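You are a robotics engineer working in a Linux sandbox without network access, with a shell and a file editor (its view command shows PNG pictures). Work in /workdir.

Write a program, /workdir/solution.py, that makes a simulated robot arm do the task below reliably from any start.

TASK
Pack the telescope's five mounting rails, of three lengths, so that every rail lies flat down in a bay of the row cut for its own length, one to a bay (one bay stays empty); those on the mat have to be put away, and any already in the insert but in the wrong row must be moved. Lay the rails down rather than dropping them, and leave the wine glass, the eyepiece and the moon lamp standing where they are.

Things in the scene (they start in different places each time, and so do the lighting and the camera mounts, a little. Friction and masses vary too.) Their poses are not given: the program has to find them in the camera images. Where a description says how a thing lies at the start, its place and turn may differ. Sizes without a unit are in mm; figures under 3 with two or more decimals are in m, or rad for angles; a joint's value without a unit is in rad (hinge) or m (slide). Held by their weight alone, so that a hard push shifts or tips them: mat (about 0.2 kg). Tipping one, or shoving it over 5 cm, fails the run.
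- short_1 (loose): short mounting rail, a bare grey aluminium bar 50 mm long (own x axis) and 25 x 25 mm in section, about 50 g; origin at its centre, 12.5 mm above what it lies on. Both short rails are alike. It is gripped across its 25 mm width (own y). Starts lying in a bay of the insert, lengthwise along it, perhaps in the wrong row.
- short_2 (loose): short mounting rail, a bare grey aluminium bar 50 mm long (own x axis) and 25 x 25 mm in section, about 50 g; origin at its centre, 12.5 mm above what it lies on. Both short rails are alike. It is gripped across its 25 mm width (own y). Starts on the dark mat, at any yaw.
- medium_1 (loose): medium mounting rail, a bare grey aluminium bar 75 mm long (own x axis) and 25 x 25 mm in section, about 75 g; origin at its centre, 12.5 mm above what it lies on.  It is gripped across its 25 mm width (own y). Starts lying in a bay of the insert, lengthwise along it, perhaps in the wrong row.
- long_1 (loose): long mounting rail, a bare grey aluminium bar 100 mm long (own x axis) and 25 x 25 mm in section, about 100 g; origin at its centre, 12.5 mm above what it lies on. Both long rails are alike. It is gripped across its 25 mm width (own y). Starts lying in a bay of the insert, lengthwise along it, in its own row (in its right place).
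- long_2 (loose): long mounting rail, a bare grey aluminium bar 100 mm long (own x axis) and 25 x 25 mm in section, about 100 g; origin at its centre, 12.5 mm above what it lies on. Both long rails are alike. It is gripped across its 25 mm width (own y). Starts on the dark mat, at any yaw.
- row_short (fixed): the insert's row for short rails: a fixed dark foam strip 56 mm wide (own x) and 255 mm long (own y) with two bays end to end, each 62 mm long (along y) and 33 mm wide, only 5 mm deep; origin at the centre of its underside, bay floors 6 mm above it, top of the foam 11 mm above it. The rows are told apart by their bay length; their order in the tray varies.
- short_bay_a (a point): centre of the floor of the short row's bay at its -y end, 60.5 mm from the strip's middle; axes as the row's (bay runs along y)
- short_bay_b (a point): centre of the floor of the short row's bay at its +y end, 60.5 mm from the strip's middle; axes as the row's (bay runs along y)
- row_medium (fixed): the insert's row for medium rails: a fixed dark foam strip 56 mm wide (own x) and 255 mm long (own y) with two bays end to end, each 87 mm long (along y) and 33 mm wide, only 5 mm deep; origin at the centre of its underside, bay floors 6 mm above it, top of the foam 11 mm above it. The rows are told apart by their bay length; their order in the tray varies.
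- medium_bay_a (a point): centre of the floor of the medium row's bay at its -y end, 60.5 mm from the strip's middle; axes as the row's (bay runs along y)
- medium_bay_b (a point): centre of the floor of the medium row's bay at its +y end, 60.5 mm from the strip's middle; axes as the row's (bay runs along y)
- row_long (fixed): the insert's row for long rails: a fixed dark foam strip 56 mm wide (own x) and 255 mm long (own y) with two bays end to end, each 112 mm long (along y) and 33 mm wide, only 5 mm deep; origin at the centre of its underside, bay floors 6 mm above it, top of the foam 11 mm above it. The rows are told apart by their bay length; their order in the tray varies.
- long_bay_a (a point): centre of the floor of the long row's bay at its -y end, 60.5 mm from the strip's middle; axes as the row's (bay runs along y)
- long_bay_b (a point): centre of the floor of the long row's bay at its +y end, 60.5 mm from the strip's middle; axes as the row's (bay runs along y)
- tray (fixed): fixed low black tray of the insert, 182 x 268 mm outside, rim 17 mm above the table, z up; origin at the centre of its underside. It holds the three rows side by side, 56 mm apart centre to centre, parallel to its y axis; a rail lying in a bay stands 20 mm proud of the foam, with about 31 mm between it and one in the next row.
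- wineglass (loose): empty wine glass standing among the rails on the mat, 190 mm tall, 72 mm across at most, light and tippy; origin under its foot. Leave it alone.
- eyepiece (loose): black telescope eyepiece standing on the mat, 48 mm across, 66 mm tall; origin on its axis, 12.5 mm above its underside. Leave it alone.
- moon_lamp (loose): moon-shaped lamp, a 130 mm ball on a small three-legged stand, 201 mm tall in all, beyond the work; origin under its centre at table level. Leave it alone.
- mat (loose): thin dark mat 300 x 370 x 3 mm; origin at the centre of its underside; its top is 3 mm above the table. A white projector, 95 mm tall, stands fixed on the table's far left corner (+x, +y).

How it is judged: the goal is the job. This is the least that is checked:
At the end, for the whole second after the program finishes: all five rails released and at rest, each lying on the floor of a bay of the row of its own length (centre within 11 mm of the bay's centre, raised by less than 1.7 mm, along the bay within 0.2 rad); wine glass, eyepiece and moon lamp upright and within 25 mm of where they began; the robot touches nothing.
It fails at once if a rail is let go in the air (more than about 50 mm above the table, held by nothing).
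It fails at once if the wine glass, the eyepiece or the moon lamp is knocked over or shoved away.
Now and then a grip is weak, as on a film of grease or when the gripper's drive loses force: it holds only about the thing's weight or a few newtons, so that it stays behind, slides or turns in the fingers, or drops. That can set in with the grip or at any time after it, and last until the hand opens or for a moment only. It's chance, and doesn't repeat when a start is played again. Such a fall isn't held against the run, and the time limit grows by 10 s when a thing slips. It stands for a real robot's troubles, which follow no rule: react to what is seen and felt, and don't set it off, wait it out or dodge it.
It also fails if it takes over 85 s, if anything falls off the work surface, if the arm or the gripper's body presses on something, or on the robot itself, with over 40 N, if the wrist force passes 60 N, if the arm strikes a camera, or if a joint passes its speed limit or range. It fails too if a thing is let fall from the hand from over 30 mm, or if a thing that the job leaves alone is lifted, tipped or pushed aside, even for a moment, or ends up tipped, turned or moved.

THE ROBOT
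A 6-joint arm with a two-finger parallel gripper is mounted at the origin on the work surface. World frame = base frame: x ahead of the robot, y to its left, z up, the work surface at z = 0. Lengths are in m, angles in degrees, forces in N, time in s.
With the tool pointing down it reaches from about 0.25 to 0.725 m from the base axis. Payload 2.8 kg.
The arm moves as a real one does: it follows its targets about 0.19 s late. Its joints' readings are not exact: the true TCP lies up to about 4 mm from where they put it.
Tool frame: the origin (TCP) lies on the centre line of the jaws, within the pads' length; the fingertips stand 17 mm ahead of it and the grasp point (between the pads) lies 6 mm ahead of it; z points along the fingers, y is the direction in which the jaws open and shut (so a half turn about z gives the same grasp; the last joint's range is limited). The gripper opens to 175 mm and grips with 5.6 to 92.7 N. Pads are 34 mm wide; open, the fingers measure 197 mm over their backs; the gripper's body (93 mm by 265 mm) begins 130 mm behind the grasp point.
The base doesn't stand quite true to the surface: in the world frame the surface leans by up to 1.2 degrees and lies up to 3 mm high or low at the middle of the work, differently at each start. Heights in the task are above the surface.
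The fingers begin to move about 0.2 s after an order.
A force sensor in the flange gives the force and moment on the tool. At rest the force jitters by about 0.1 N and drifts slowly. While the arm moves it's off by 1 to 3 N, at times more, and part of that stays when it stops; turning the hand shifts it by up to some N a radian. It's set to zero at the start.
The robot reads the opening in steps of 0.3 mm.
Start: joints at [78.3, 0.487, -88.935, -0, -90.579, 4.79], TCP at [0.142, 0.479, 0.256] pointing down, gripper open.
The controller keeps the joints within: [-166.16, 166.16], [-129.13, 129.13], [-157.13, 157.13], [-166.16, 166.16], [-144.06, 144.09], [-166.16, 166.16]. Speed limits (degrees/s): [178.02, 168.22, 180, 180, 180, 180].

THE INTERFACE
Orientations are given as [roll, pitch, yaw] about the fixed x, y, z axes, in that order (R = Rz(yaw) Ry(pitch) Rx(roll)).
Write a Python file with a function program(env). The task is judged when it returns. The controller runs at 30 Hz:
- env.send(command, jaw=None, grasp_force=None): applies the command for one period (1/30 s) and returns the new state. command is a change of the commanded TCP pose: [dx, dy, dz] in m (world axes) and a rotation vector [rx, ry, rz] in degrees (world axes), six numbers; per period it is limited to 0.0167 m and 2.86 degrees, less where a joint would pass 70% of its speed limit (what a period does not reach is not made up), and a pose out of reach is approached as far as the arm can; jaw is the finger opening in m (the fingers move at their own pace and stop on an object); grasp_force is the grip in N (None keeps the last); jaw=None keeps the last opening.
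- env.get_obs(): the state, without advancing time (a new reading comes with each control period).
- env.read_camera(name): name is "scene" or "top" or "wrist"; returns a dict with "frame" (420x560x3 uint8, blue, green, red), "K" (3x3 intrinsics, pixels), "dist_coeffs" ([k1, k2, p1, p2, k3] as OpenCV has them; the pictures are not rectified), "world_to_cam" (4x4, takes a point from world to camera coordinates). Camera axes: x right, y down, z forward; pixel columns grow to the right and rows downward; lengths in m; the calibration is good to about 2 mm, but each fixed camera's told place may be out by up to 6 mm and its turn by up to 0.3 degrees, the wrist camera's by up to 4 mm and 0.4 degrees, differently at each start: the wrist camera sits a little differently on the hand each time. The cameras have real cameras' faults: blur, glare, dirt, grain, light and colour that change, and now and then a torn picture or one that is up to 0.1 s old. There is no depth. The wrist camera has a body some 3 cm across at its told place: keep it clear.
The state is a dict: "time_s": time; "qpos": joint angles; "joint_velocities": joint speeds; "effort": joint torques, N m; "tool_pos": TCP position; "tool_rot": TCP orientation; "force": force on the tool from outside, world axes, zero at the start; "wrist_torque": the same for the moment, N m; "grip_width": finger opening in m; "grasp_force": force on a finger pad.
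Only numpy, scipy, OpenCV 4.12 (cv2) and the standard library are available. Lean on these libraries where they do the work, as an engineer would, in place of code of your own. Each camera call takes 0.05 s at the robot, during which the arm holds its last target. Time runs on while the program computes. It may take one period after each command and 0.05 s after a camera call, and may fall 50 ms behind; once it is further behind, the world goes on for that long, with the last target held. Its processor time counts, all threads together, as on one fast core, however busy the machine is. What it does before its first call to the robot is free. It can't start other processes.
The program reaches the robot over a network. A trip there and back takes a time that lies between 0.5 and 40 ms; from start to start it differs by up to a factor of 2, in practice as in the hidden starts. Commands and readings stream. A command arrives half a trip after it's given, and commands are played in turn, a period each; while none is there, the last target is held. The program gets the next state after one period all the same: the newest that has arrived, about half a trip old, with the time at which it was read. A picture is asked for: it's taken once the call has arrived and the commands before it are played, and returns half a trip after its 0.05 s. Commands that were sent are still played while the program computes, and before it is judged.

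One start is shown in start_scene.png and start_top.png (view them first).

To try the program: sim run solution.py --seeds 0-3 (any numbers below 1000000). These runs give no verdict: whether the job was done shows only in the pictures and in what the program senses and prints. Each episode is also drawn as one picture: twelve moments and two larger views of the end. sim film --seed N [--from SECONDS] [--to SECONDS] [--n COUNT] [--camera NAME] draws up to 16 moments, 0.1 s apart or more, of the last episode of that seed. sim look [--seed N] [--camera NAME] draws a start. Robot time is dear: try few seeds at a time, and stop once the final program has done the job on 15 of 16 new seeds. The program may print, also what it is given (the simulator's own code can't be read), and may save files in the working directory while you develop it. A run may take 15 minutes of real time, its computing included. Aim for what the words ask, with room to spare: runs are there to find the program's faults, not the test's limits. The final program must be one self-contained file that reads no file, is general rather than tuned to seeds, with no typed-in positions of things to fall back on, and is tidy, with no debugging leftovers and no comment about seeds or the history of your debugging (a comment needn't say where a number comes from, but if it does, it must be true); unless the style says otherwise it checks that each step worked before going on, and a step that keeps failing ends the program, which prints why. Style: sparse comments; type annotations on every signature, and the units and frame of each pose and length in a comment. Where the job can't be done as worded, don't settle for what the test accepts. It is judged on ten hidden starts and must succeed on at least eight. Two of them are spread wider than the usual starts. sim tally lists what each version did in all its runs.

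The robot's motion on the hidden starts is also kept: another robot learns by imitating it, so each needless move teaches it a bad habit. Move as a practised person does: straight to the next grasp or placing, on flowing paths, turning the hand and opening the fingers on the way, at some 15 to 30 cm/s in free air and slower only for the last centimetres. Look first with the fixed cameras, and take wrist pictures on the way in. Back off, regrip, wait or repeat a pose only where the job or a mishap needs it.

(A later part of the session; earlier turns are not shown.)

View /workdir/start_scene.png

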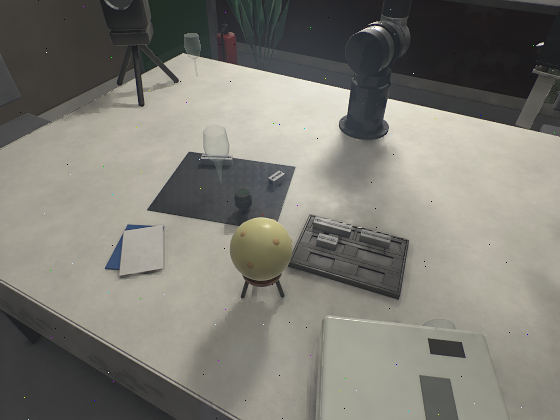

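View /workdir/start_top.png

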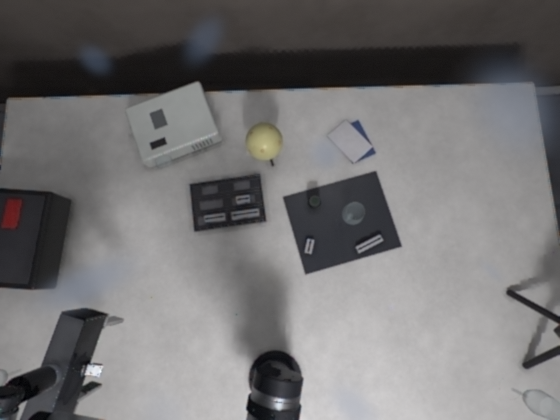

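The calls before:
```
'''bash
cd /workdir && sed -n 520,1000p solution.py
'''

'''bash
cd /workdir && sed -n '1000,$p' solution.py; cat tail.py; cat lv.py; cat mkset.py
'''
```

```text
               for part in (np.real, np.imag))


def find_glass(views: Sequence[View], mat: Array) -> Array:
    """By its outline, in all the views together; it stands among the rails, mid-mat if in doubt."""
    step, height, half = 0.002, 0.150, MAT_SIZE / 2 + 0.04
    plane, foot = mat @ make_pose((0, 0, height)), np.array([0, 0, -height])
    solids = [rings(foot, GLASS_BOWL, 28), rings(foot, GLASS_STEM)]
    maps = [outline_map(view, plane, half, step, solids) for view in views]
    score = sum(maps)
    y, x = (np.indices(score.shape).T - np.array(score.shape) // 2).T * step
    score -= 2 * np.hypot(x, y)
    if score.max() < 0.4:
        raise Failure("no wine glass in the pictures")
    return peak(score, plane, step)


def find_eyepiece(views: Sequence[View], mat: Array, solids: Sequence[Array]) -> Array:
    """By its green lens, in all the views together; solids are things that it is not."""
    step, half, total = 0.003, MAT_SIZE / 2 + 0.03, 0.0
    plane = mat @ make_pose((0, 0, EYEPIECE[-1][0]))
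    for view in views:
        blue, green, red = cv2.split(np.log(blur(view.colour, 1.0) + 10))
        dark = view.grey < 2 * np.median(view.rectify(view.grey, mat, MAT_SIZE / 2, 0.01))
        dark = blur(np.float32(dark & (view.cover(solids, 1) == 0)), 1.0)
        score = spot_map(view, green - (blue + red) / 2, plane, half, step, 0.016)
        total = total + blur(np.maximum(score, 0) * view.rectify(dark, plane, half, step) ** 2, 1.5)
    return peak(total, plane, step)


def find_lamp(top: View) -> Array:
    step, plane = 0.004, make_pose((*WORK_CENTRE, LAMP_BALL[0]))
    blue, green, red = cv2.split(np.log(top.colour + 20))
    score = spot_map(top, np.minimum(green, red) - blue, plane, (WORK_HALF,) * 2, step, LAMP_BALL[1])
    if score.max() < 0.05:
        raise Failure("no moon lamp in the top picture")
    return peak(score, plane, step)


def survey(top: View, side: View) -> Scene:
    """Find everything from the two fixed cameras."""
    smooth = blur(top.grey, 0.8) + 5
    table = blur(cv2.morphologyEx(smooth, cv2.MORPH_CLOSE, np.ones((131, 131), np.uint8)), 10)
    darkness = np.clip(np.log(table / smooth) - 0.2, 0, 0.5)
    mat = find_slab(top, darkness, MAT_SIZE, MAT_Z)
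    darkness[top.cover([apply(mat, corners((*-MAT_SIZE / 2, 0), (*MAT_SIZE / 2, 0)))], 1) > 0] = 0
    slab = find_slab(top, darkness, TRAY_SIZE, FOAM_Z)

    stowed = find_rails(top, slab @ make_pose((0, 0, FLOOR_Z + SECTION), np.pi / 2),
                        TRAY_SIZE[::-1] / 2 + 0.005, (LONG, MEDIUM, SHORT), [0.0])
    long_row = np.argmin(np.abs(apply(np.linalg.inv(slab), stowed[0].pose[:3, 3])[0] - ROW_X))
    tray = read_rows(top, slab, int(long_row), top.cover([rail.outline() for rail in stowed], 1))
    for rail in stowed:
        rail.packed = tray.overhang(rail) < SECTION / 2
    loose = find_rails(top, mat @ make_pose((0, 0, MAT_Z + SECTION)), (0.29, 0.26), (LONG, SHORT),
                       np.radians(np.arange(0, 180, 6)), stowed)

    # Make the two cameras agree on where the mat is.
    outline = rectangle_edges((0, 0), MAT_SIZE / 2, 1, 0.008, lambda p, n: MAT_Z)
    from_side, support = EdgeFit(side, mat, outline, uncertainty(0.01, 1e-4, 0.01, 1)).run(8)
    if support > 0.4:
        side.to_camera = side.to_camera @ from_side @ np.linalg.inv(mat)
    glass, lamp = find_glass((top, side), mat), find_lamp(top)
    solids = [rail.outline() for rail in loose] + [rings(glass, GLASS_BOWL)]
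    return Scene(tray, stowed + loose, glass, find_eyepiece((top, side), mat, solids), lamp)


# ---------------------------------------------------------------- planning

# The arm's links (m), fitted to its joint and TCP readings, and its joint ranges less a margin.
SHOULDER_Z, SHOULDER_Y, UPPER_ARM, FOREARM, WRIST_Y, WRIST_TO_TCP = (
    0.2890, 0.0087, 0.3514, 0.4952, -0.0504, 0.3898)
JOINT_LOW = np.radians([-155, -120, -145, -155, -130, -160])
JOINT_HIGH = np.radians([155, 120, -15, 155, -10, 160])  # also keeps elbow and wrist bent

TURN_LENGTH = 0.22  # m of travel that take as long as 1 rad of turning
STATION_SCALE = np.array([1, 1, 1, TURN_LENGTH, TURN_LENGTH])
ROOM_WANTED, ROOM_NEEDED, ROOM_TO_RAILS = 0.030, 0.008, 0.001  # m between the hand and things
PICK_OPENING, RELEASE_OPENING = 0.040, 0.032  # m
TIP_LIFT = 0.0135  # m from a rail's base to the fingertips, which keeps them above the tray's rim
FEEL = 0.005  # m: the floor of a bay is felt for from this far above to this far below
TILTS = np.radians([0, -12, -22, -30, -38, -45, 12, 22, 30, 38])


def hand_rotations(stations: Array) -> Array:
    return Rotation.from_euler("ZYX", np.c_[stations[:, 3:], np.full(len(stations), np.pi)]).as_matrix()


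def station_of(hand: Array) -> Array:
    """The station nearest to a world pose of the hand, with the last joint nearest its middle."""
    yaw, tilt = heading(hand)
    bearing = np.arctan2(hand[1, 3], hand[0, 3])
    return np.array([*hand[:3, 3], bearing + wrap(yaw - bearing), tilt])


def above(station: Array, height: float) -> Array:
    """The station height m higher, drawn back the way the hand leans."""
    back = 0.6 * min(height, 0.09) * np.tan(station[4])
    return station + (back * np.cos(station[3]), back * np.sin(station[3]), height, 0, 0)


def joint_angles(stations: Array, spare: float = 0.0) -> tuple[Array, Array]:
    """Joint angles at stations, and whether the arm can take them up with spare rad in hand."""
    flange = hand_rotations(stations) * (-1, -1, 1)
    wrist, sideways = stations[:, :3] - WRIST_TO_TCP * flange[:, :, 2], np.zeros(3)
    for _ in range(8):  # the wrist's offset turns with joint 4
        x, y, z = (wrist - WRIST_Y * sideways - (0, 0, SHOULDER_Z)).T
        out = np.sqrt(np.maximum(x * x + y * y - SHOULDER_Y ** 2, 1e-6))
        base = np.arctan2(y, x) - np.arctan2(SHOULDER_Y, out)
        elbow = np.arccos(np.clip((out ** 2 + z ** 2 - UPPER_ARM ** 2 - FOREARM ** 2)
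                                  / (2 * UPPER_ARM * FOREARM), -1, 1))
        shoulder = np.arctan2(out, z) - np.arctan2(FOREARM * np.sin(elbow),
                                                   UPPER_ARM + FOREARM * np.cos(elbow))
        forearm = Rotation.from_euler("ZY", np.c_[base, shoulder + elbow])
        roll, bend, turn = (forearm.inv() * Rotation.from_matrix(flange)).as_euler("ZYZ").T
        previous, sideways = sideways, forearm.apply(np.c_[-np.sin(roll), np.cos(roll), 0 * roll])
        if (solved := np.linalg.norm(sideways - previous, axis=1) < 0.01).all():
            break
    angles = np.c_[base, shoulder, -elbow, roll, -bend, turn]
    return angles, solved & ((angles > JOINT_LOW + spare) & (angles < JOINT_HIGH - spare)).all(1)


def gaps(stations: Array, boxes: Sequence[Any], balls: Array, frame: Array = np.eye(4)) -> Array:
    """Least distance (m) at each station from boxes (frame, a tool-frame pose) to balls.

    Balls are rows of [x, y, z, radius], world frame.
    """
    rotations = hand_rotations(stations)
    local = np.float32(((balls[:, :3] - stations[:, None, :3]) @ rotations - frame[:3, 3]) @ frame[:3, :3])
    local, least = local.transpose(2, 0, 1).copy(), np.inf
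    for low, high in np.float32(boxes)[..., None, None]:
        out = np.maximum(low - local, local - high)
        distance = np.sqrt((np.maximum(out, 0) ** 2).sum(0)) + np.minimum(out.max(0), 0)
        least = np.minimum(least, (distance - balls[:, 3]).min(1))
    return least


class Obstacles:
    """What the hand has to keep clear of while it works on a rail."""

    def __init__(self, scene: Scene, rail: Rail | None) -> None:
        points = np.vstack([rings(scene.glass, GLASS_BOWL + GLASS_FOOT), rings(scene.glass, GLASS_STEM, 3),
                            rings(scene.eyepiece, EYEPIECE, 10), rings(scene.lamp, LAMP_STAND, 10)])
        self.delicate = np.vstack([np.c_[points, np.zeros(len(points))],
                                   [*(scene.lamp + (0, 0, LAMP_BALL[0])), LAMP_BALL[1]]])
        self.tippy = np.array([scene.glass, scene.eyepiece])
        points = np.vstack([apply(other.pose, np.linspace(end, end * (-1, 1, 1), 9))
                            for other in scene.rails if other is not rail
                            for end in corners(-other.half, other.half)[:4]])
        if rail is not None and rail.fallen:
            rim = rectangle_edges((0, 0), TRAY_SIZE / 2 - RIM_WIDTH / 2, 1, 0.008, lambda p, n: RIM_Z)
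            points = np.vstack([points, apply(scene.tray.pose, rim[:, 0])])
        self.rails = np.c_[points, np.zeros(len(points))]
        self.rail = rail

    def room(self, stations: Array, opening: float, grip: Array | None = None) -> Array:
        """Room (m) to the delicate things at each station; negative where a rail is in the way.

        grip is the held rail's pose in the tool frame.
        """
        fingers = finger_boxes(opening)
        room = gaps(stations, [*HAND_BOXES, *fingers], self.delicate)
        to_rails = gaps(stations, [HAND_BOXES[2], *fingers[:2]], self.rails)
        if grip is not None:
            box = [(-self.rail.half, self.rail.half)]
            room = np.minimum(room, gaps(stations, box, self.delicate, grip))
            to_rails = np.minimum(to_rails, gaps(stations, box, self.rails, grip))
        return np.where(to_rails < ROOM_TO_RAILS, np.minimum(room, to_rails - ROOM_TO_RAILS), room)

    def cost(self, stations: Array, opening: float, grip: Array | None = None) -> Array:
        """Price (in m of travel) of coming down on each station; infinite if it cannot be done."""
        column = np.array([above(station, h) for station in stations for h in (0, 0.025, 0.085)])
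        room = self.room(column, opening, grip).reshape(len(stations), -1).min(1)
        angles, reached = joint_angles(column, 0.1)
        straight_wrist = np.maximum(angles[:, 4] + 0.45, 0).reshape(len(stations), -1).max(1)
        lack = np.maximum(ROOM_WANTED - room, 0)
        possible = reached.reshape(len(stations), -1).all(1) & (room > ROOM_NEEDED)
        return np.where(possible, 15 * lack + 2000 * lack ** 2 + straight_wrist, np.inf)


@dataclass
class Job:
    rail: Rail
    grip: Array  # the rail's pose in the tool frame
    bay: Array  # where the rail is to lie, tray frame
    aside: float = 0.0  # m along the rail's y: the hand comes down there and draws the rail in

    @property
    def opening(self) -> float:
        return PICK_OPENING + 2 * abs(self.aside)

    def pick(self) -> Array:
        return station_of(self.rail.pose @ make_pose((0, self.aside, 0)) @ np.linalg.inv(self.grip))

    def place(self, tray: Tray) -> Array:
        """Where the rail meets its bay's floor; higher, if the fingertips could meet the foam."""
        hand = self.bay @ np.linalg.inv(self.grip)
        tips = apply(hand, [(-PAD_HALF, 0, TIP_Z), (PAD_HALF, 0, TIP_Z)])[:, 2].min()
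        return station_of(tray.pose @ make_pose((0, 0, max(FOAM_Z + FEEL + 0.002 - tips, 0))) @ hand)


HALF_TURN = make_pose((0, 0, 0), np.pi)


def make_grip(tilt: float, slide: float) -> Array:
    """The pose (tool frame) of a rail held slide m from its middle."""
    height = TIP_LIFT - SECTION / 2 + TIP_Z * np.cos(tilt) + PAD_HALF * abs(np.sin(tilt))
    return np.linalg.inv(make_pose((slide, 0, height), 0, tilt) @ np.diag([1, -1, -1, 1]))


def travel_cost(start: Array, end: Array) -> Array:
    return np.linalg.norm((end - start) * STATION_SCALE, axis=-1)


def best_job(scene: Scene, rail: Rail, start: Array) -> Job | None:
    """The cheapest grip and bay for a rail. The hand leans or shifts only to keep clear of things."""
    obstacles, in_tray = Obstacles(scene, rail), scene.tray.covers(rail.pose[:3, 3])
    bays = scene.tray.bays(rail.length)
    slides = (rail.length / 2 - 0.013) * np.array([0, -0.5, 0.5, -1, 1])
    asides = (0.0,) if in_tray else (0.0, -0.015, 0.015, -0.03, 0.03)
    least, best = np.inf, None
    for aside, tilt, slide in itertools.product(asides, TILTS, slides):
        awkward = (0.3 if tilt < 0 else 0.5) * abs(tilt) + 14 * abs(slide) + 0.3 * (aside != 0) + 5 * abs(aside)
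        grips = [make_grip(tilt, slide) @ turn for turn in (np.eye(4), HALF_TURN)]
        jobs = [Job(rail, grip, bays[0], aside) for grip in grips]
        picks = np.array([job.pick() for job in jobs])
        places = np.array([Job(rail, grips[0], bay).place(scene.tray) for bay in bays])
        costs = awkward + travel_cost(start, picks)[:, None] + travel_cost(picks[:, None], places)
        if costs.min() < least:
            costs += obstacles.cost(picks, jobs[0].opening, grips[0] if aside else None)[:, None]
        if costs.min() < least:
            costs += obstacles.cost(places, RELEASE_OPENING, grips[0])
        if costs.min() < least:
            turned, bay = np.unravel_index(costs.argmin(), costs.shape)
            least, best = costs.min(), Job(rail, grips[turned], bays[bay ^ turned], aside)
    return best


def best_bay(scene: Scene, job: Job, start: Array) -> Array:
    """The cheapest bay (tray frame) for a rail that is in the hand."""
    bays = scene.tray.bays(job.rail.length)
    places = np.array([Job(job.rail, job.grip, bay).place(scene.tray) for bay in bays])
    costs = travel_cost(start, places) + Obstacles(scene, job.rail).cost(places, RELEASE_OPENING, job.grip)
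    if not np.isfinite(costs.min()):
        raise Failure(f"the {job.rail} cannot be laid down the way it is held")
    return bays[costs.argmin()]


def plan_route(start: Array, goal: Array, obstacles: Obstacles, opening: float,
               grip: Array | None = None) -> Array:
    """The shortest clear arch between two stations, as stations close together."""
    across = np.array([start[1] - goal[1], goal[0] - start[0], 0, 0, 0])
    across /= np.linalg.norm(across) + 0.02
    routes = []
    for height, swerve, turn in itertools.product((0.085, 0.13, 0.18, 0.25), (0, 0.06, -0.06, 0.13, -0.13, 0.22, -0.22),
                                                  (0.5, 0.0, 1.0)):
        cruise = min(start[2], goal[2]) + height
        up, down = (above(end, max(cruise - end[2], 0)) for end in (start, goal))
        via = (up + down) / 2 + swerve * across
        via[3:] = start[3:] + turn * (goal - start)[3:]
        low = [end + (0, 0, min(rise, top[2] - end[2]), 0, 0)
               for end, top, rise in ((start, up, 0.010), (goal, down, 0.035))]
        route = ARCH @ np.array([start, low[0], up, via, down, low[1], goal])
        cost = travel_cost(route[:-1], route[1:]).sum() + 0.05 * abs(turn - 0.5)
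        if grip is not None:  # a rail that slips must not fall on these
            near = np.linalg.norm(route[:, None, :2] - obstacles.tippy[:, :2], axis=2).min(0)
            cost += 3 * np.maximum(0.11 - near, 0).sum()
        routes.append((cost, route))

    ends = obstacles.room(np.array([start, above(start, 0.03), goal, above(goal, 0.03)]), opening, grip)
    wanted, best = min(ROOM_WANTED, ends.min()) - 0.003, (-np.inf, None)
    for _, route in sorted(routes, key=lambda entry: entry[0]):
        room = obstacles.room(route[::4], opening, grip).min()
        if room > best[0]:
            angles, reached = joint_angles(route[::4])
            if reached[1:].all() and np.abs(np.diff(angles, axis=0)).max() < 1:
                best = room, route
        if best[0] >= wanted:
            break
    if best[0] < min(ROOM_NEEDED, wanted):
        raise Failure("no clear way for the hand")
    return best[1]


ARCH = BSpline.design_matrix(np.linspace(0, 1, 201), np.r_[0, 0, np.linspace(0, 1, 6), 1, 1], 2).toarray()


# ---------------------------------------------------------------- moving

PERIOD = 1 / 30  # s
SPEED, ACCELERATION, JOINT_SPEED = 0.28, 0.8, np.radians(105)  # m/s, m/s2, rad/s
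CREEP = 0.018  # m/s, on arrival


def schedule(route: Array, creep: float) -> tuple[Array, Array]:
    """A station for each period along a route, and the m left to go; the last creep m are slow."""
    along = np.r_[0, np.cumsum(travel_cost(route[:-1], route[1:]))]
    s, step = np.linspace(0, along[-1] + 1e-6, int(along[-1] / 0.002) + 3, retstep=True)
    path = np.array([np.interp(s, along, axis) for axis in route.T]).T
    curvature = np.linalg.norm(np.gradient(np.gradient(path[:, :3], step, axis=0), step, axis=0), axis=1)
    joint_rate = np.abs(np.gradient(np.unwrap(joint_angles(path)[0], axis=0), step, axis=0)).max(1)
    speed = np.min([np.full(len(s), SPEED), np.sqrt(1.5 * ACCELERATION / (curvature + 1e-6)),
                    JOINT_SPEED / (joint_rate + 1e-6), 2 * CREEP + 5.0 * s,
                    CREEP + 2.3 * np.maximum(s[-1] - s - creep, 0)], axis=0)
    speed[0], ramp = 0.01, 2 * ACCELERATION * s
    squared = np.minimum.accumulate(speed ** 2 - ramp) + ramp
    speed = np.sqrt(np.minimum.accumulate((squared + ramp)[::-1])[::-1] - ramp)
    times = np.r_[0, np.cumsum(2 * step / (speed[1:] + speed[:-1]))]
    done = np.interp(np.arange(PERIOD, times[-1] + PERIOD, PERIOD), times, s)
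    return np.array([np.interp(done, s, axis) for axis in path.T]).T, s[-1] - done


class Arm:
    """Sends stations to the robot and keeps its latest readings."""

    def __init__(self, env: Any) -> None:
        self.env, self.state = env, env.get_obs()
        self.forces = deque([self.state["force"]], maxlen=12)
        self.target = station_of(self.pose)
        self.opening, self.squeeze = self.width, GRIP_FORCE

    @property
    def pose(self) -> Array:
        """The hand's pose as read, world frame."""
        pose = make_pose(self.state["tool_pos"])
        pose[:3, :3] = Rotation.from_euler("xyz", self.state["tool_rot"], degrees=True).as_matrix()
        return pose

    @property
    def width(self) -> float:
        return float(self.state["grip_width"])

    @property
    def empty(self) -> bool:
        return self.width < 0.8 * SECTION

    def push(self) -> Array:
        """The force (world axes) that has newly come on the hand."""
        return self.forces[-1] - np.median(self.forces, axis=0)

    def step(self, station: Array | None = None) -> None:
        """One period towards a station, or holding still."""
        change = np.zeros(5) if station is None else station - self.target
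        change /= max(1.0, np.linalg.norm(change[:3]) / 0.016, np.linalg.norm(change[3:]) / 0.049)
        before, after = hand_rotations(np.array([self.target, self.target + change]))
        turn = Rotation.from_matrix(after @ before.T).as_rotvec(degrees=True)
        self.state = self.env.send([*change[:3], *turn], jaw=self.opening, grasp_force=self.squeeze)
        self.target = self.target + change
        self.forces.append(self.state["force"])

    def wait(self, done: Callable[[], bool], limit: float) -> bool:
        """Hold still until done, for at most limit s."""
        for _ in range(int(limit / PERIOD)):
            if done():
                return True
            self.step()
        return done()

    def halt(self) -> None:
        """Stop where the hand is, not where its target had run ahead to."""
        self.step(np.r_[self.state["tool_pos"], self.target[3:]])

    def settle(self) -> None:
        self.wait(lambda: np.linalg.norm(self.state["tool_pos"] - self.target[:3]) < 0.002, 0.6)


# ---------------------------------------------------------------- the job

GRIP_FORCE, LAYING_FORCE = 16.0, 8.0  # N on each pad; the light grip caps the force of touchdown
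TOUCH, BUMP = 3.0, 12.0  # N: contact while creeping, and at speed
LOOKS = (0.050, 0.028)  # m before the goal at which wrist pictures are taken
AGREEMENT = np.array([0.003, 0.003, 0.004, 0.04, 0.1])  # between two sightings of a station
WIDE_SLACK, SLACK = 0.012, 0.007  # m that the tray may be off, before and after a close look
MAX_TRIES = 4


class Outcome(Enum):
    ARRIVED = "arrived"
    TOUCHED = "met resistance"
    DROPPED = "lost the rail"
    UNSEEN = "could not see the goal"
    MOVED = "the goal is not where it was"


def see_rail(view: View, rail: Rail, hidden: Array) -> tuple[Array | None, float]:
    """A lying rail's world pose, if it is near where it is expected, and how well it fits."""
    spread = uncertainty(0.01, 0.004, 0.3, 4)
    if rail.fallen:  # it may lie aslant on something
        spread[[2, 4]] = 0.010, 0.15
    start = make_pose(rail.pose[:3, 3], *heading(rail.pose))
    for outside, enough in ((-1, 0.75), (0, 0.85)) if rail.grooved else ((-1, 0.75), (1, 0.75)):
        pose = start
        for _ in range(2 if rail.fallen else 1):
            edges = rail_edges(rail.length, view.eye(pose), outside, rail.grooved)
            pose, support = EdgeFit(view, pose, edges, spread, hidden).run(14, 0.55)
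        if support > enough:
            return pose, support
    return None, 0.0


def see_grip(view: View, hand: Array, hidden: Array, job: Job) -> None:
    """Bring job.grip up to date if the rail has slid or turned in the fingers."""
    pivot = make_pose((np.linalg.inv(job.grip)[0, 3], 0, TIP_LIFT / 2))
    spread = [0.008, 0.002, 0.004, *np.radians([0.2, 5, 0.5])]
    for turn in np.radians([0, 15, -15, 30, -30, 50, -50]):
        pose = hand @ job.grip @ pivot @ make_pose((0, 0, 0), 0, turn) @ np.linalg.inv(pivot)
        edges = rail_edges(job.rail.length, view.eye(pose), -1, job.rail.grooved)
        pose, support = EdgeFit(view, pose, edges, spread, hidden).run(12, 0.3)
        change = np.linalg.inv(hand @ job.grip) @ pose
        (x, _, z), pitch = change[:3, 3], heading(change)[1]
        DEBUG("   grip", round(support, 2), change[:3, 3] * 1e3, np.degrees(heading(change)))
        if support > 0.75:
            if abs(x) > 0.003 or abs(z) > 0.006 or abs(pitch) > 0.14:
                print(f"the {job.rail} has moved in the fingers")
                job.grip = job.grip @ make_pose((x, 0, z), 0, pitch * (abs(pitch) > 0.14))
            return


def find_fallen(view: View, hidden: Array, rail: Rail, scene: Scene) -> bool:
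    """Look for a rail around its last known place, on any ground and either way up."""
    step, level = 0.002, scene.tray.pose[2, 3] + FOAM_Z + SECTION
    plane = make_pose((*rail.pose[:2, 3], level))

    def is_known(pose: Array) -> bool:
        changes = [(other, np.linalg.inv(other.pose) @ pose) for other in scene.rails if other is not rail]
        return any((np.abs(change[:3, 3]) < other.half + 0.005).all() and abs(change[0, 0]) > 0.95
                   for other, change in changes)

    for outside, grooved in ((-1, True), (0, True), (-1, False), (1, False)):
        template = blur(rail_pattern(rail.length, step, outside, grooved), 0.7)
        tried, found = [], []
        for score, match in search(view, view.grey, plane, (0.2, 0.2), step, template,
                                   np.radians(np.arange(0, 180, 6)), 4):
            match = match @ make_pose((0, 0, -SECTION / 2))
            if score < 0.35 or len(tried) == 5:
                break
            if is_known(match) or any(np.linalg.norm(match[:2, 3] - xy) < 0.015 for xy in tried):
                continue
            tried.append(match[:2, 3])
            for rise in (0, 0.02):  # it may lie on another rail
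                guess = make_pose(view.eye(np.eye(4)) - match[:3, 3])
                guess[:3, 3] *= rise / guess[2, 3]
                pose, support = see_rail(view, Rail(rail.length, guess @ match, False, True, grooved), hidden)
                if pose is not None and not is_known(pose) and -0.04 < pose[2, 3] - level < 0.025:
                    found.append((support + score, pose))
        if found:
            rail.pose, rail.fallen, rail.grooved = max(found, key=lambda f: f[0])[1], True, grooved
            return True
    return False


class Packer:
    def __init__(self, env: Any) -> None:
        self.env, self.arm = env, Arm(env)
        self.scene = survey(self.steady_view("top", 3), self.steady_view("scene", 3))
        self.calibrate()
        self.unchecked: Rail | None = None
        self.tray_slack = WIDE_SLACK

    def steady_view(self, camera: str, count: int) -> View:
        shots = [self.env.read_camera(camera) for _ in range(count)]
        return View({**shots[0], "frame": np.median([shot["frame"] for shot in shots], axis=0)})

    def calibrate(self) -> None:
        """Find how the wrist camera really sits, from where it sees the open fingers."""
        for _ in range(MAX_TRIES):
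            view = self.steady_view("wrist", 1)
            told = view.to_camera @ self.arm.pose
            edges = hand_edges(self.arm.width) @ told[:3, :3].T
            edges[:, 0] += told[:3, 3]
            found, support = EdgeFit(view, np.linalg.inv(view.to_camera), edges,
                                     uncertainty(0.003, 0.003, 0.2, 0.2)).run(10)
            if support > 0.5:
                self.correction = view.to_camera @ found  # told camera frame to true one
                self.mount = self.correction @ told  # the tool's pose, camera frame
                return
        raise Failure("the wrist camera does not see the fingers")

    def wrist_view(self) -> tuple[View, Array, list[Array]]:
        """A wrist picture, the hand's world pose in it, and the solids of the hand that are in it."""
        view = View(self.env.read_camera("wrist"))
```

```text
        view = View(self.env.read_camera("wrist"))
        view.to_camera = self.correction @ view.to_camera
        hand = np.linalg.inv(view.to_camera) @ self.mount
        boxes = [*finger_boxes(self.arm.width), BODY_FACE]
        return view, hand, [apply(hand, corners(*box)) for box in boxes]

    def see_tray(self, view: View, solids: Sequence[Array], held: Rail | None = None) -> Array | None:
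        """The tray's world pose, if enough of it is in view."""
        tray = self.scene.tray
        level = make_pose(tray.pose[:3, 3], heading(tray.pose)[0])
        lying = [rail.outline() for rail in self.scene.rails if rail is not held]
        spread = uncertainty(0.005, self.tray_slack / 15, 0.03, 0.5)  # tight: one edge's points err alike
        pose, support = EdgeFit(view, level, tray_edges(tray, view.eye(level)), spread,
                                view.cover([*solids, *lying], 4)).run(0, 0.1, self.tray_slack)
        return pose if support > 0.3 else None

    def travel(self, goal: Array, opening: float, rail: Rail | None = None, grip: Array | None = None,
               look: Callable[[], Array | None] | None = None) -> Outcome:
        """Go to a station on one arch. With a grip, carry the rail and feel for the floor.

        look takes a picture on the way in and gives the goal as seen from there.
        """
        arm, feel = self.arm, 0.0 if grip is None else FEEL
        route = plan_route(arm.target, goal, Obstacles(self.scene, rail), opening, grip)
        stations, remaining = schedule(np.vstack([route, goal - (0, 0, feel, 0, 0)]), 2 * feel)
        marks, errors, shift = list(LOOKS) if look else [], [], np.zeros(5)

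        def confirmed() -> bool:
            """Take a picture; a stale or misread one does not agree with another."""
            if (seen := look()) is None:
                return False
            errors.append(np.r_[(seen - goal)[:3], wrap((seen - goal)[3:])])
            return any((np.abs(errors[-1] - error) < AGREEMENT).all() for error in errors[:-1])

        arm.forces.clear()
        for station, left in zip(stations, remaining - feel):
            if errors:
                shift += 0.25 * (errors[-1] - shift)
            arm.step(station + shift)
            risen, near = arm.state["tool_pos"][2] - route[0, 2], look is not None and left < 0.015
            if grip is not None and arm.empty:
                return Outcome.DROPPED
            if np.linalg.norm(arm.push()) > BUMP or (near and arm.push()[2] > TOUCH):
                arm.halt()
                return Outcome.TOUCHED
            if grip is not None:
                arm.squeeze = LAYING_FORCE if left < LOOKS[-1] else GRIP_FORCE
            elif risen > 0.015 or left < 2 * LOOKS[0] or arm.opening > opening:
                arm.opening = opening
            if self.unchecked and risen > 0.02:
                self.check_placed()
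            if marks and left < marks[0] and left < remaining[0] / 2:
                marks.pop(0)
                if not any(confirmed() for _ in range(1 if marks else 2 * MAX_TRIES)) and not marks:
                    return Outcome.UNSEEN
                if errors and travel_cost(0, errors[-1]) > 0.03:
                    return Outcome.MOVED
        if grip is not None and arm.wait(lambda: arm.push()[2] > TOUCH, 0.3):
            arm.halt()
            return Outcome.TOUCHED
        return Outcome.ARRIVED

    def pick(self, job: Job) -> bool:
        arm, rail, scene = self.arm, job.rail, self.scene
        expected, sightings = replace(rail), []

        def look() -> Array | None:
            view, _, solids = self.wrist_view()
            if (pose := see_rail(view, expected, view.cover(solids))[0]) is None:
                return None
            sightings.append(pose)
            return replace(job, rail=replace(rail, pose=pose)).pick()

        outcome = self.travel(job.pick(), job.opening, rail, look=look)
        if outcome is Outcome.ARRIVED and not rail.tries:  # the fixed cameras err alike nearby
            in_tray, first = scene.tray.covers(rail.pose[:3, 3]), self.tray_slack == WIDE_SLACK
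            scene.shift(sightings[-1][:3, 3] - rail.pose[:3, 3], first, first or not in_tray)
            self.tray_slack = SLACK if in_tray else self.tray_slack
        rail.pose, rail.tries = [rail.pose, *sightings][-1], rail.tries + 1
        if outcome is not Outcome.ARRIVED and arm.pose[2, 3] > job.pick()[2] + 0.004:
            print(f"reaching for the {rail}: {outcome.value}")
            return False
        arm.opening, arm.squeeze = 0.0, GRIP_FORCE
        arm.wait(lambda: arm.empty or (arm.state["grasp_force"] > 1 and arm.width < SECTION + 0.001), 1.2)
        if abs(arm.width - SECTION) > 0.003:
            print(f"the fingers closed to {arm.width * 1000:.0f} mm on the {rail}")
            self.release()
            return False
        job.grip[[0, 2], 3] = (np.linalg.inv(arm.pose) @ rail.pose)[[0, 2], 3]
        return True

    def place(self, job: Job) -> bool:
        arm, rail, tray, sightings = self.arm, job.rail, self.scene.tray, []

        def look() -> Array | None:
            view, hand, solids = self.wrist_view()
            see_grip(view, hand, view.cover(solids, 2), job)
            held = replace(rail, pose=hand @ job.grip).outline()
            if (pose := self.see_tray(view, [*solids, held], rail)) is None:
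                return None
            sightings.append(pose)
            return job.place(replace(tray, pose=pose))

        for _ in range(MAX_TRIES):
            outcome = self.travel(job.place(tray), SECTION, rail, job.grip, look)
            if outcome in (Outcome.ARRIVED, Outcome.TOUCHED) and sightings:
                self.scene.shift(sightings[-1][:3, 3] - tray.pose[:3, 3], True, False)
                tray.pose, self.tray_slack = sightings[-1], SLACK
            if arm.empty:
                print(f"the {rail} slipped out of the fingers")
                return False
            gap = arm.pose[2, 3] - job.place(tray)[2]
            DEBUG("touch", outcome, round(gap * 1e3, 1), (arm.pose[:2, 3] - job.place(tray)[:2]) * 1e3)
            if gap < 0.010:
                self.release()
                rail.pose, rail.packed, rail.fallen = tray.pose @ job.bay, True, False
                self.unchecked = rail
                return True
            print(f"laying the {rail}: {outcome.value}, {gap * 1000:.0f} mm above the bay's floor")
            job.bay = best_bay(self.scene, job, arm.target)
        raise Failure(f"the {rail} does not go down into its bay")

    def release(self) -> None:
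        arm = self.arm
        arm.opening = max(RELEASE_OPENING, arm.width + 0.006)
        if not arm.wait(lambda: arm.width > arm.opening - 0.004, 1.5):
            raise Failure("the fingers do not open")

    def check_placed(self) -> None:
        """See that the rail just let go lies inside its bay."""
        rail, self.unchecked = self.unchecked, None
        rail.packed = False
        for _ in range(MAX_TRIES):
            view, _, solids = self.wrist_view()
            tray, pose = self.see_tray(view, solids), see_rail(view, rail, view.cover(solids))[0]
            if tray is not None and pose is not None:
                rail.pose = self.scene.tray.pose @ np.linalg.inv(tray) @ pose
                DEBUG("check", round(self.scene.tray.overhang(rail) * 1e3, 1), apply(np.linalg.inv(tray), pose[:3, 3]) * 1e3)
                if self.scene.tray.overhang(rail) < -0.001:
                    rail.packed = True
                    return
        print(f"the {rail} is not lying in its bay")

    def recover(self, rail: Rail) -> None:
        """Find a rail that is not where it should be: from here, or else from higher up."""
        arm, scene = self.arm, self.scene
        arm.opening = PICK_OPENING
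        arm.wait(lambda: False, 0.4)  # for the rail to come to rest
        rail.pose[:2, 3] = arm.pose[:2, 3]
        for height in (None, 0.13, 0.26, 0.34):
            if height:
                lookout = self.lookout(rail, height)
                if lookout is None:
                    continue
                self.travel(lookout, PICK_OPENING, rail)
                arm.settle()
            view, _, solids = self.wrist_view()
            if find_fallen(view, view.cover(solids), rail, scene):
                break
        else:
            raise Failure(f"cannot find the {rail} again")
        DEBUG("found", rail.pose[:3, 3] * 1e3, np.degrees(heading(rail.pose)), rail.grooved)

        hidden = view.cover([*solids, rail.outline()])
        for other in scene.rails:  # it may have struck one
            if other is not rail and (pose := see_rail(view, other, hidden)[0]) is not None:
                shifted = np.linalg.norm(pose[:2, 3] - other.pose[:2, 3]) > 0.005
                other.pose = pose
                other.packed = other.packed and not (shifted and scene.tray.overhang(other) > 0.001)

    def lookout(self, rail: Rail, height: float) -> Array | None:
        """The nearest free station at this height (m) that has the rail's place in clear view."""
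        stations = np.array([
            station_of(make_pose((*rail.pose[:2, 3], height), self.arm.target[3] + turn)
                       @ make_pose((-0.02 - 0.15 * height, 0, 0)))
            for turn in np.radians(np.arange(0, 360, 45))])
        costs = travel_cost(self.arm.target, stations) + Obstacles(self.scene, rail).cost(stations, PICK_OPENING)
        return stations[costs.argmin()] if np.isfinite(costs.min()) else None

    def run(self) -> None:
        scene, arm = self.scene, self.arm
        while waiting := [rail for rail in scene.rails if not rail.packed]:
            waiting.sort(key=lambda rail: (not scene.tray.covers(rail.pose[:3, 3]),
                                           np.linalg.norm(rail.pose[:2, 3] - arm.target[:2])))
            job = next(filter(None, (best_job(scene, rail, arm.target) for rail in waiting)), None)
            if job is None:
                raise Failure(f"no safe grip and free bay for the {waiting[0]}")
            if job.rail.tries == MAX_TRIES:
                raise Failure(f"the {job.rail} is still not packed after {MAX_TRIES} tries")
            DEBUG("job", job.rail, job.pick() * [1e3, 1e3, 1e3, 57.3, 57.3], job.place(scene.tray) * [1e3, 1e3, 1e3, 57.3, 57.3])
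            if not (self.pick(job) and self.place(job)):
                self.recover(job.rail)
            if all(rail.packed for rail in scene.rails):
                self.travel(above(arm.target, 0.09), RELEASE_OPENING)
        arm.settle()


def program(env: Any) -> None:
    try:
        Packer(env).run()
        print("all five rails lie in bays of their own rows")
    except Failure as failure:
        print(f"stopped: {failure}")


def DEBUG(*a): pass

import pickle, uuid, time, traceback
np.set_printoptions(precision=1, suppress=True, linewidth=160)
class Spy:
    def __init__(s, env): s.env=env; s.log=[]; s.pics=[]; s.t=0
    def get_obs(s): return s.env.get_obs()
    def send(s, c, jaw=None, grasp_force=None):
        o=s.env.send(c, jaw=jaw, grasp_force=grasp_force); s.t=o['time_s']; s.log.append((o,c,jaw,grasp_force)); return o
    def read_camera(s, n):
        c=s.env.read_camera(n); s.pics.append((n,len(s.log),c)); return c
_program=program
_sr,_st=see_rail,Packer.see_tray
def _show(p): return None if p is None else np.r_[p[:3,3]*1e3,np.degrees(heading(p))]
def sr(view,rail,*a,**k):
    p=_sr(view,rail,*a,**k); DEBUG('   rail',_show(p[0]),SUP[0]); return p
SET=[]
import copy
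def st(self,*a,**k):
    p=_st(self,*a,**k); DEBUG('   tray',_show(p),SUP[0],'z',round(self.arm.pose[2,3]*1e3)); return p
see_rail,Packer.see_tray=sr,st
_fit=EdgeFit.run; SUP=[0]
def fit(*a,**k):
    p,s=_fit(*a,**k); SUP[0]=round(s,2); return p,s
EdgeFit.run=fit
def program(env):
    global DEBUG
    spy=Spy(env); name=uuid.uuid4().hex[:5]; print('log',name)
    def DEBUG(*a): print(f'{spy.t:.1f}',*a)
    try: _program(spy)
    except Exception: print(traceback.format_exc())
    pickle.dump((spy.log,spy.pics),open(f'/workdir/logs/{name}.pkl','wb'))
import sys,pickle,numpy as np,cv2
np.set_printoptions(precision=1,suppress=True,linewidth=160)
log,pics=pickle.load(open(f'logs/{sys.argv[1]}.pkl','rb'))
t0,t1=map(float,sys.argv[2:4])
if len(sys.argv)<5:
  for o,c,j,f in log:
    if t0<=o['time_s']<=t1: print(f"{o['time_s']:.2f}",o['tool_pos']*1e3,np.array(c[:3])*1e3,o['force'],(o['wrist_torque']*10),round(o['grip_width']*1e3,1),round(o['grasp_force'],1),j,f)
else:
  ims=[]
  for n,i,c in pics:
    t=log[i-1][0]['time_s'] if i else 0
    if t0<=t<=t1:
        im=(255*(c['frame']/np.percentile(c['frame'],95))**.7).clip(0,255).astype(np.uint8);cv2.putText(im,f'{t:.1f}',(5,410),0,.7,(0,0,255),2);ims.append(im)
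  while len(ims)%3: ims.append(ims[0]*0)
  cv2.imwrite('pics/z.png',np.vstack([np.hstack(ims[i:i+3]) for i in range(0,len(ims),3)]))
import sys,pickle,copy,numpy as np,solution as S,io,contextlib
out=[]
class Replay:
    def __init__(s,n): s.log,s.pics=pickle.load(open(f'logs/{n}.pkl','rb'));s.i=s.k=0
    def get_obs(s): return s.o0
    def send(s,*a,**k): s.i+=1;return s.log[s.i-1][0]
    def read_camera(s,n): s.k+=1;return s.pics[s.k-1][2]
st=S.Packer.see_tray
def rec(self,view,solids,held=None):
    p=st(self,view,solids,held)
    out.append(dict(name=name,t=self.arm.state['time_s'],view=view,solids=list(solids),tray=copy.deepcopy(self.scene.tray),rails=[copy.deepcopy(r) for r in self.scene.rails if r is not held],fit=p))
    return p
S.Packer.see_tray=rec
for name in sys.argv[1:]:
    e=Replay(name);e.o0=e.log[0][0]
    try: S.program(e)
    except Exception as x: print(name,repr(x))
pickle.dump(out,open('set1.pkl','wb'));print(len(out))
```

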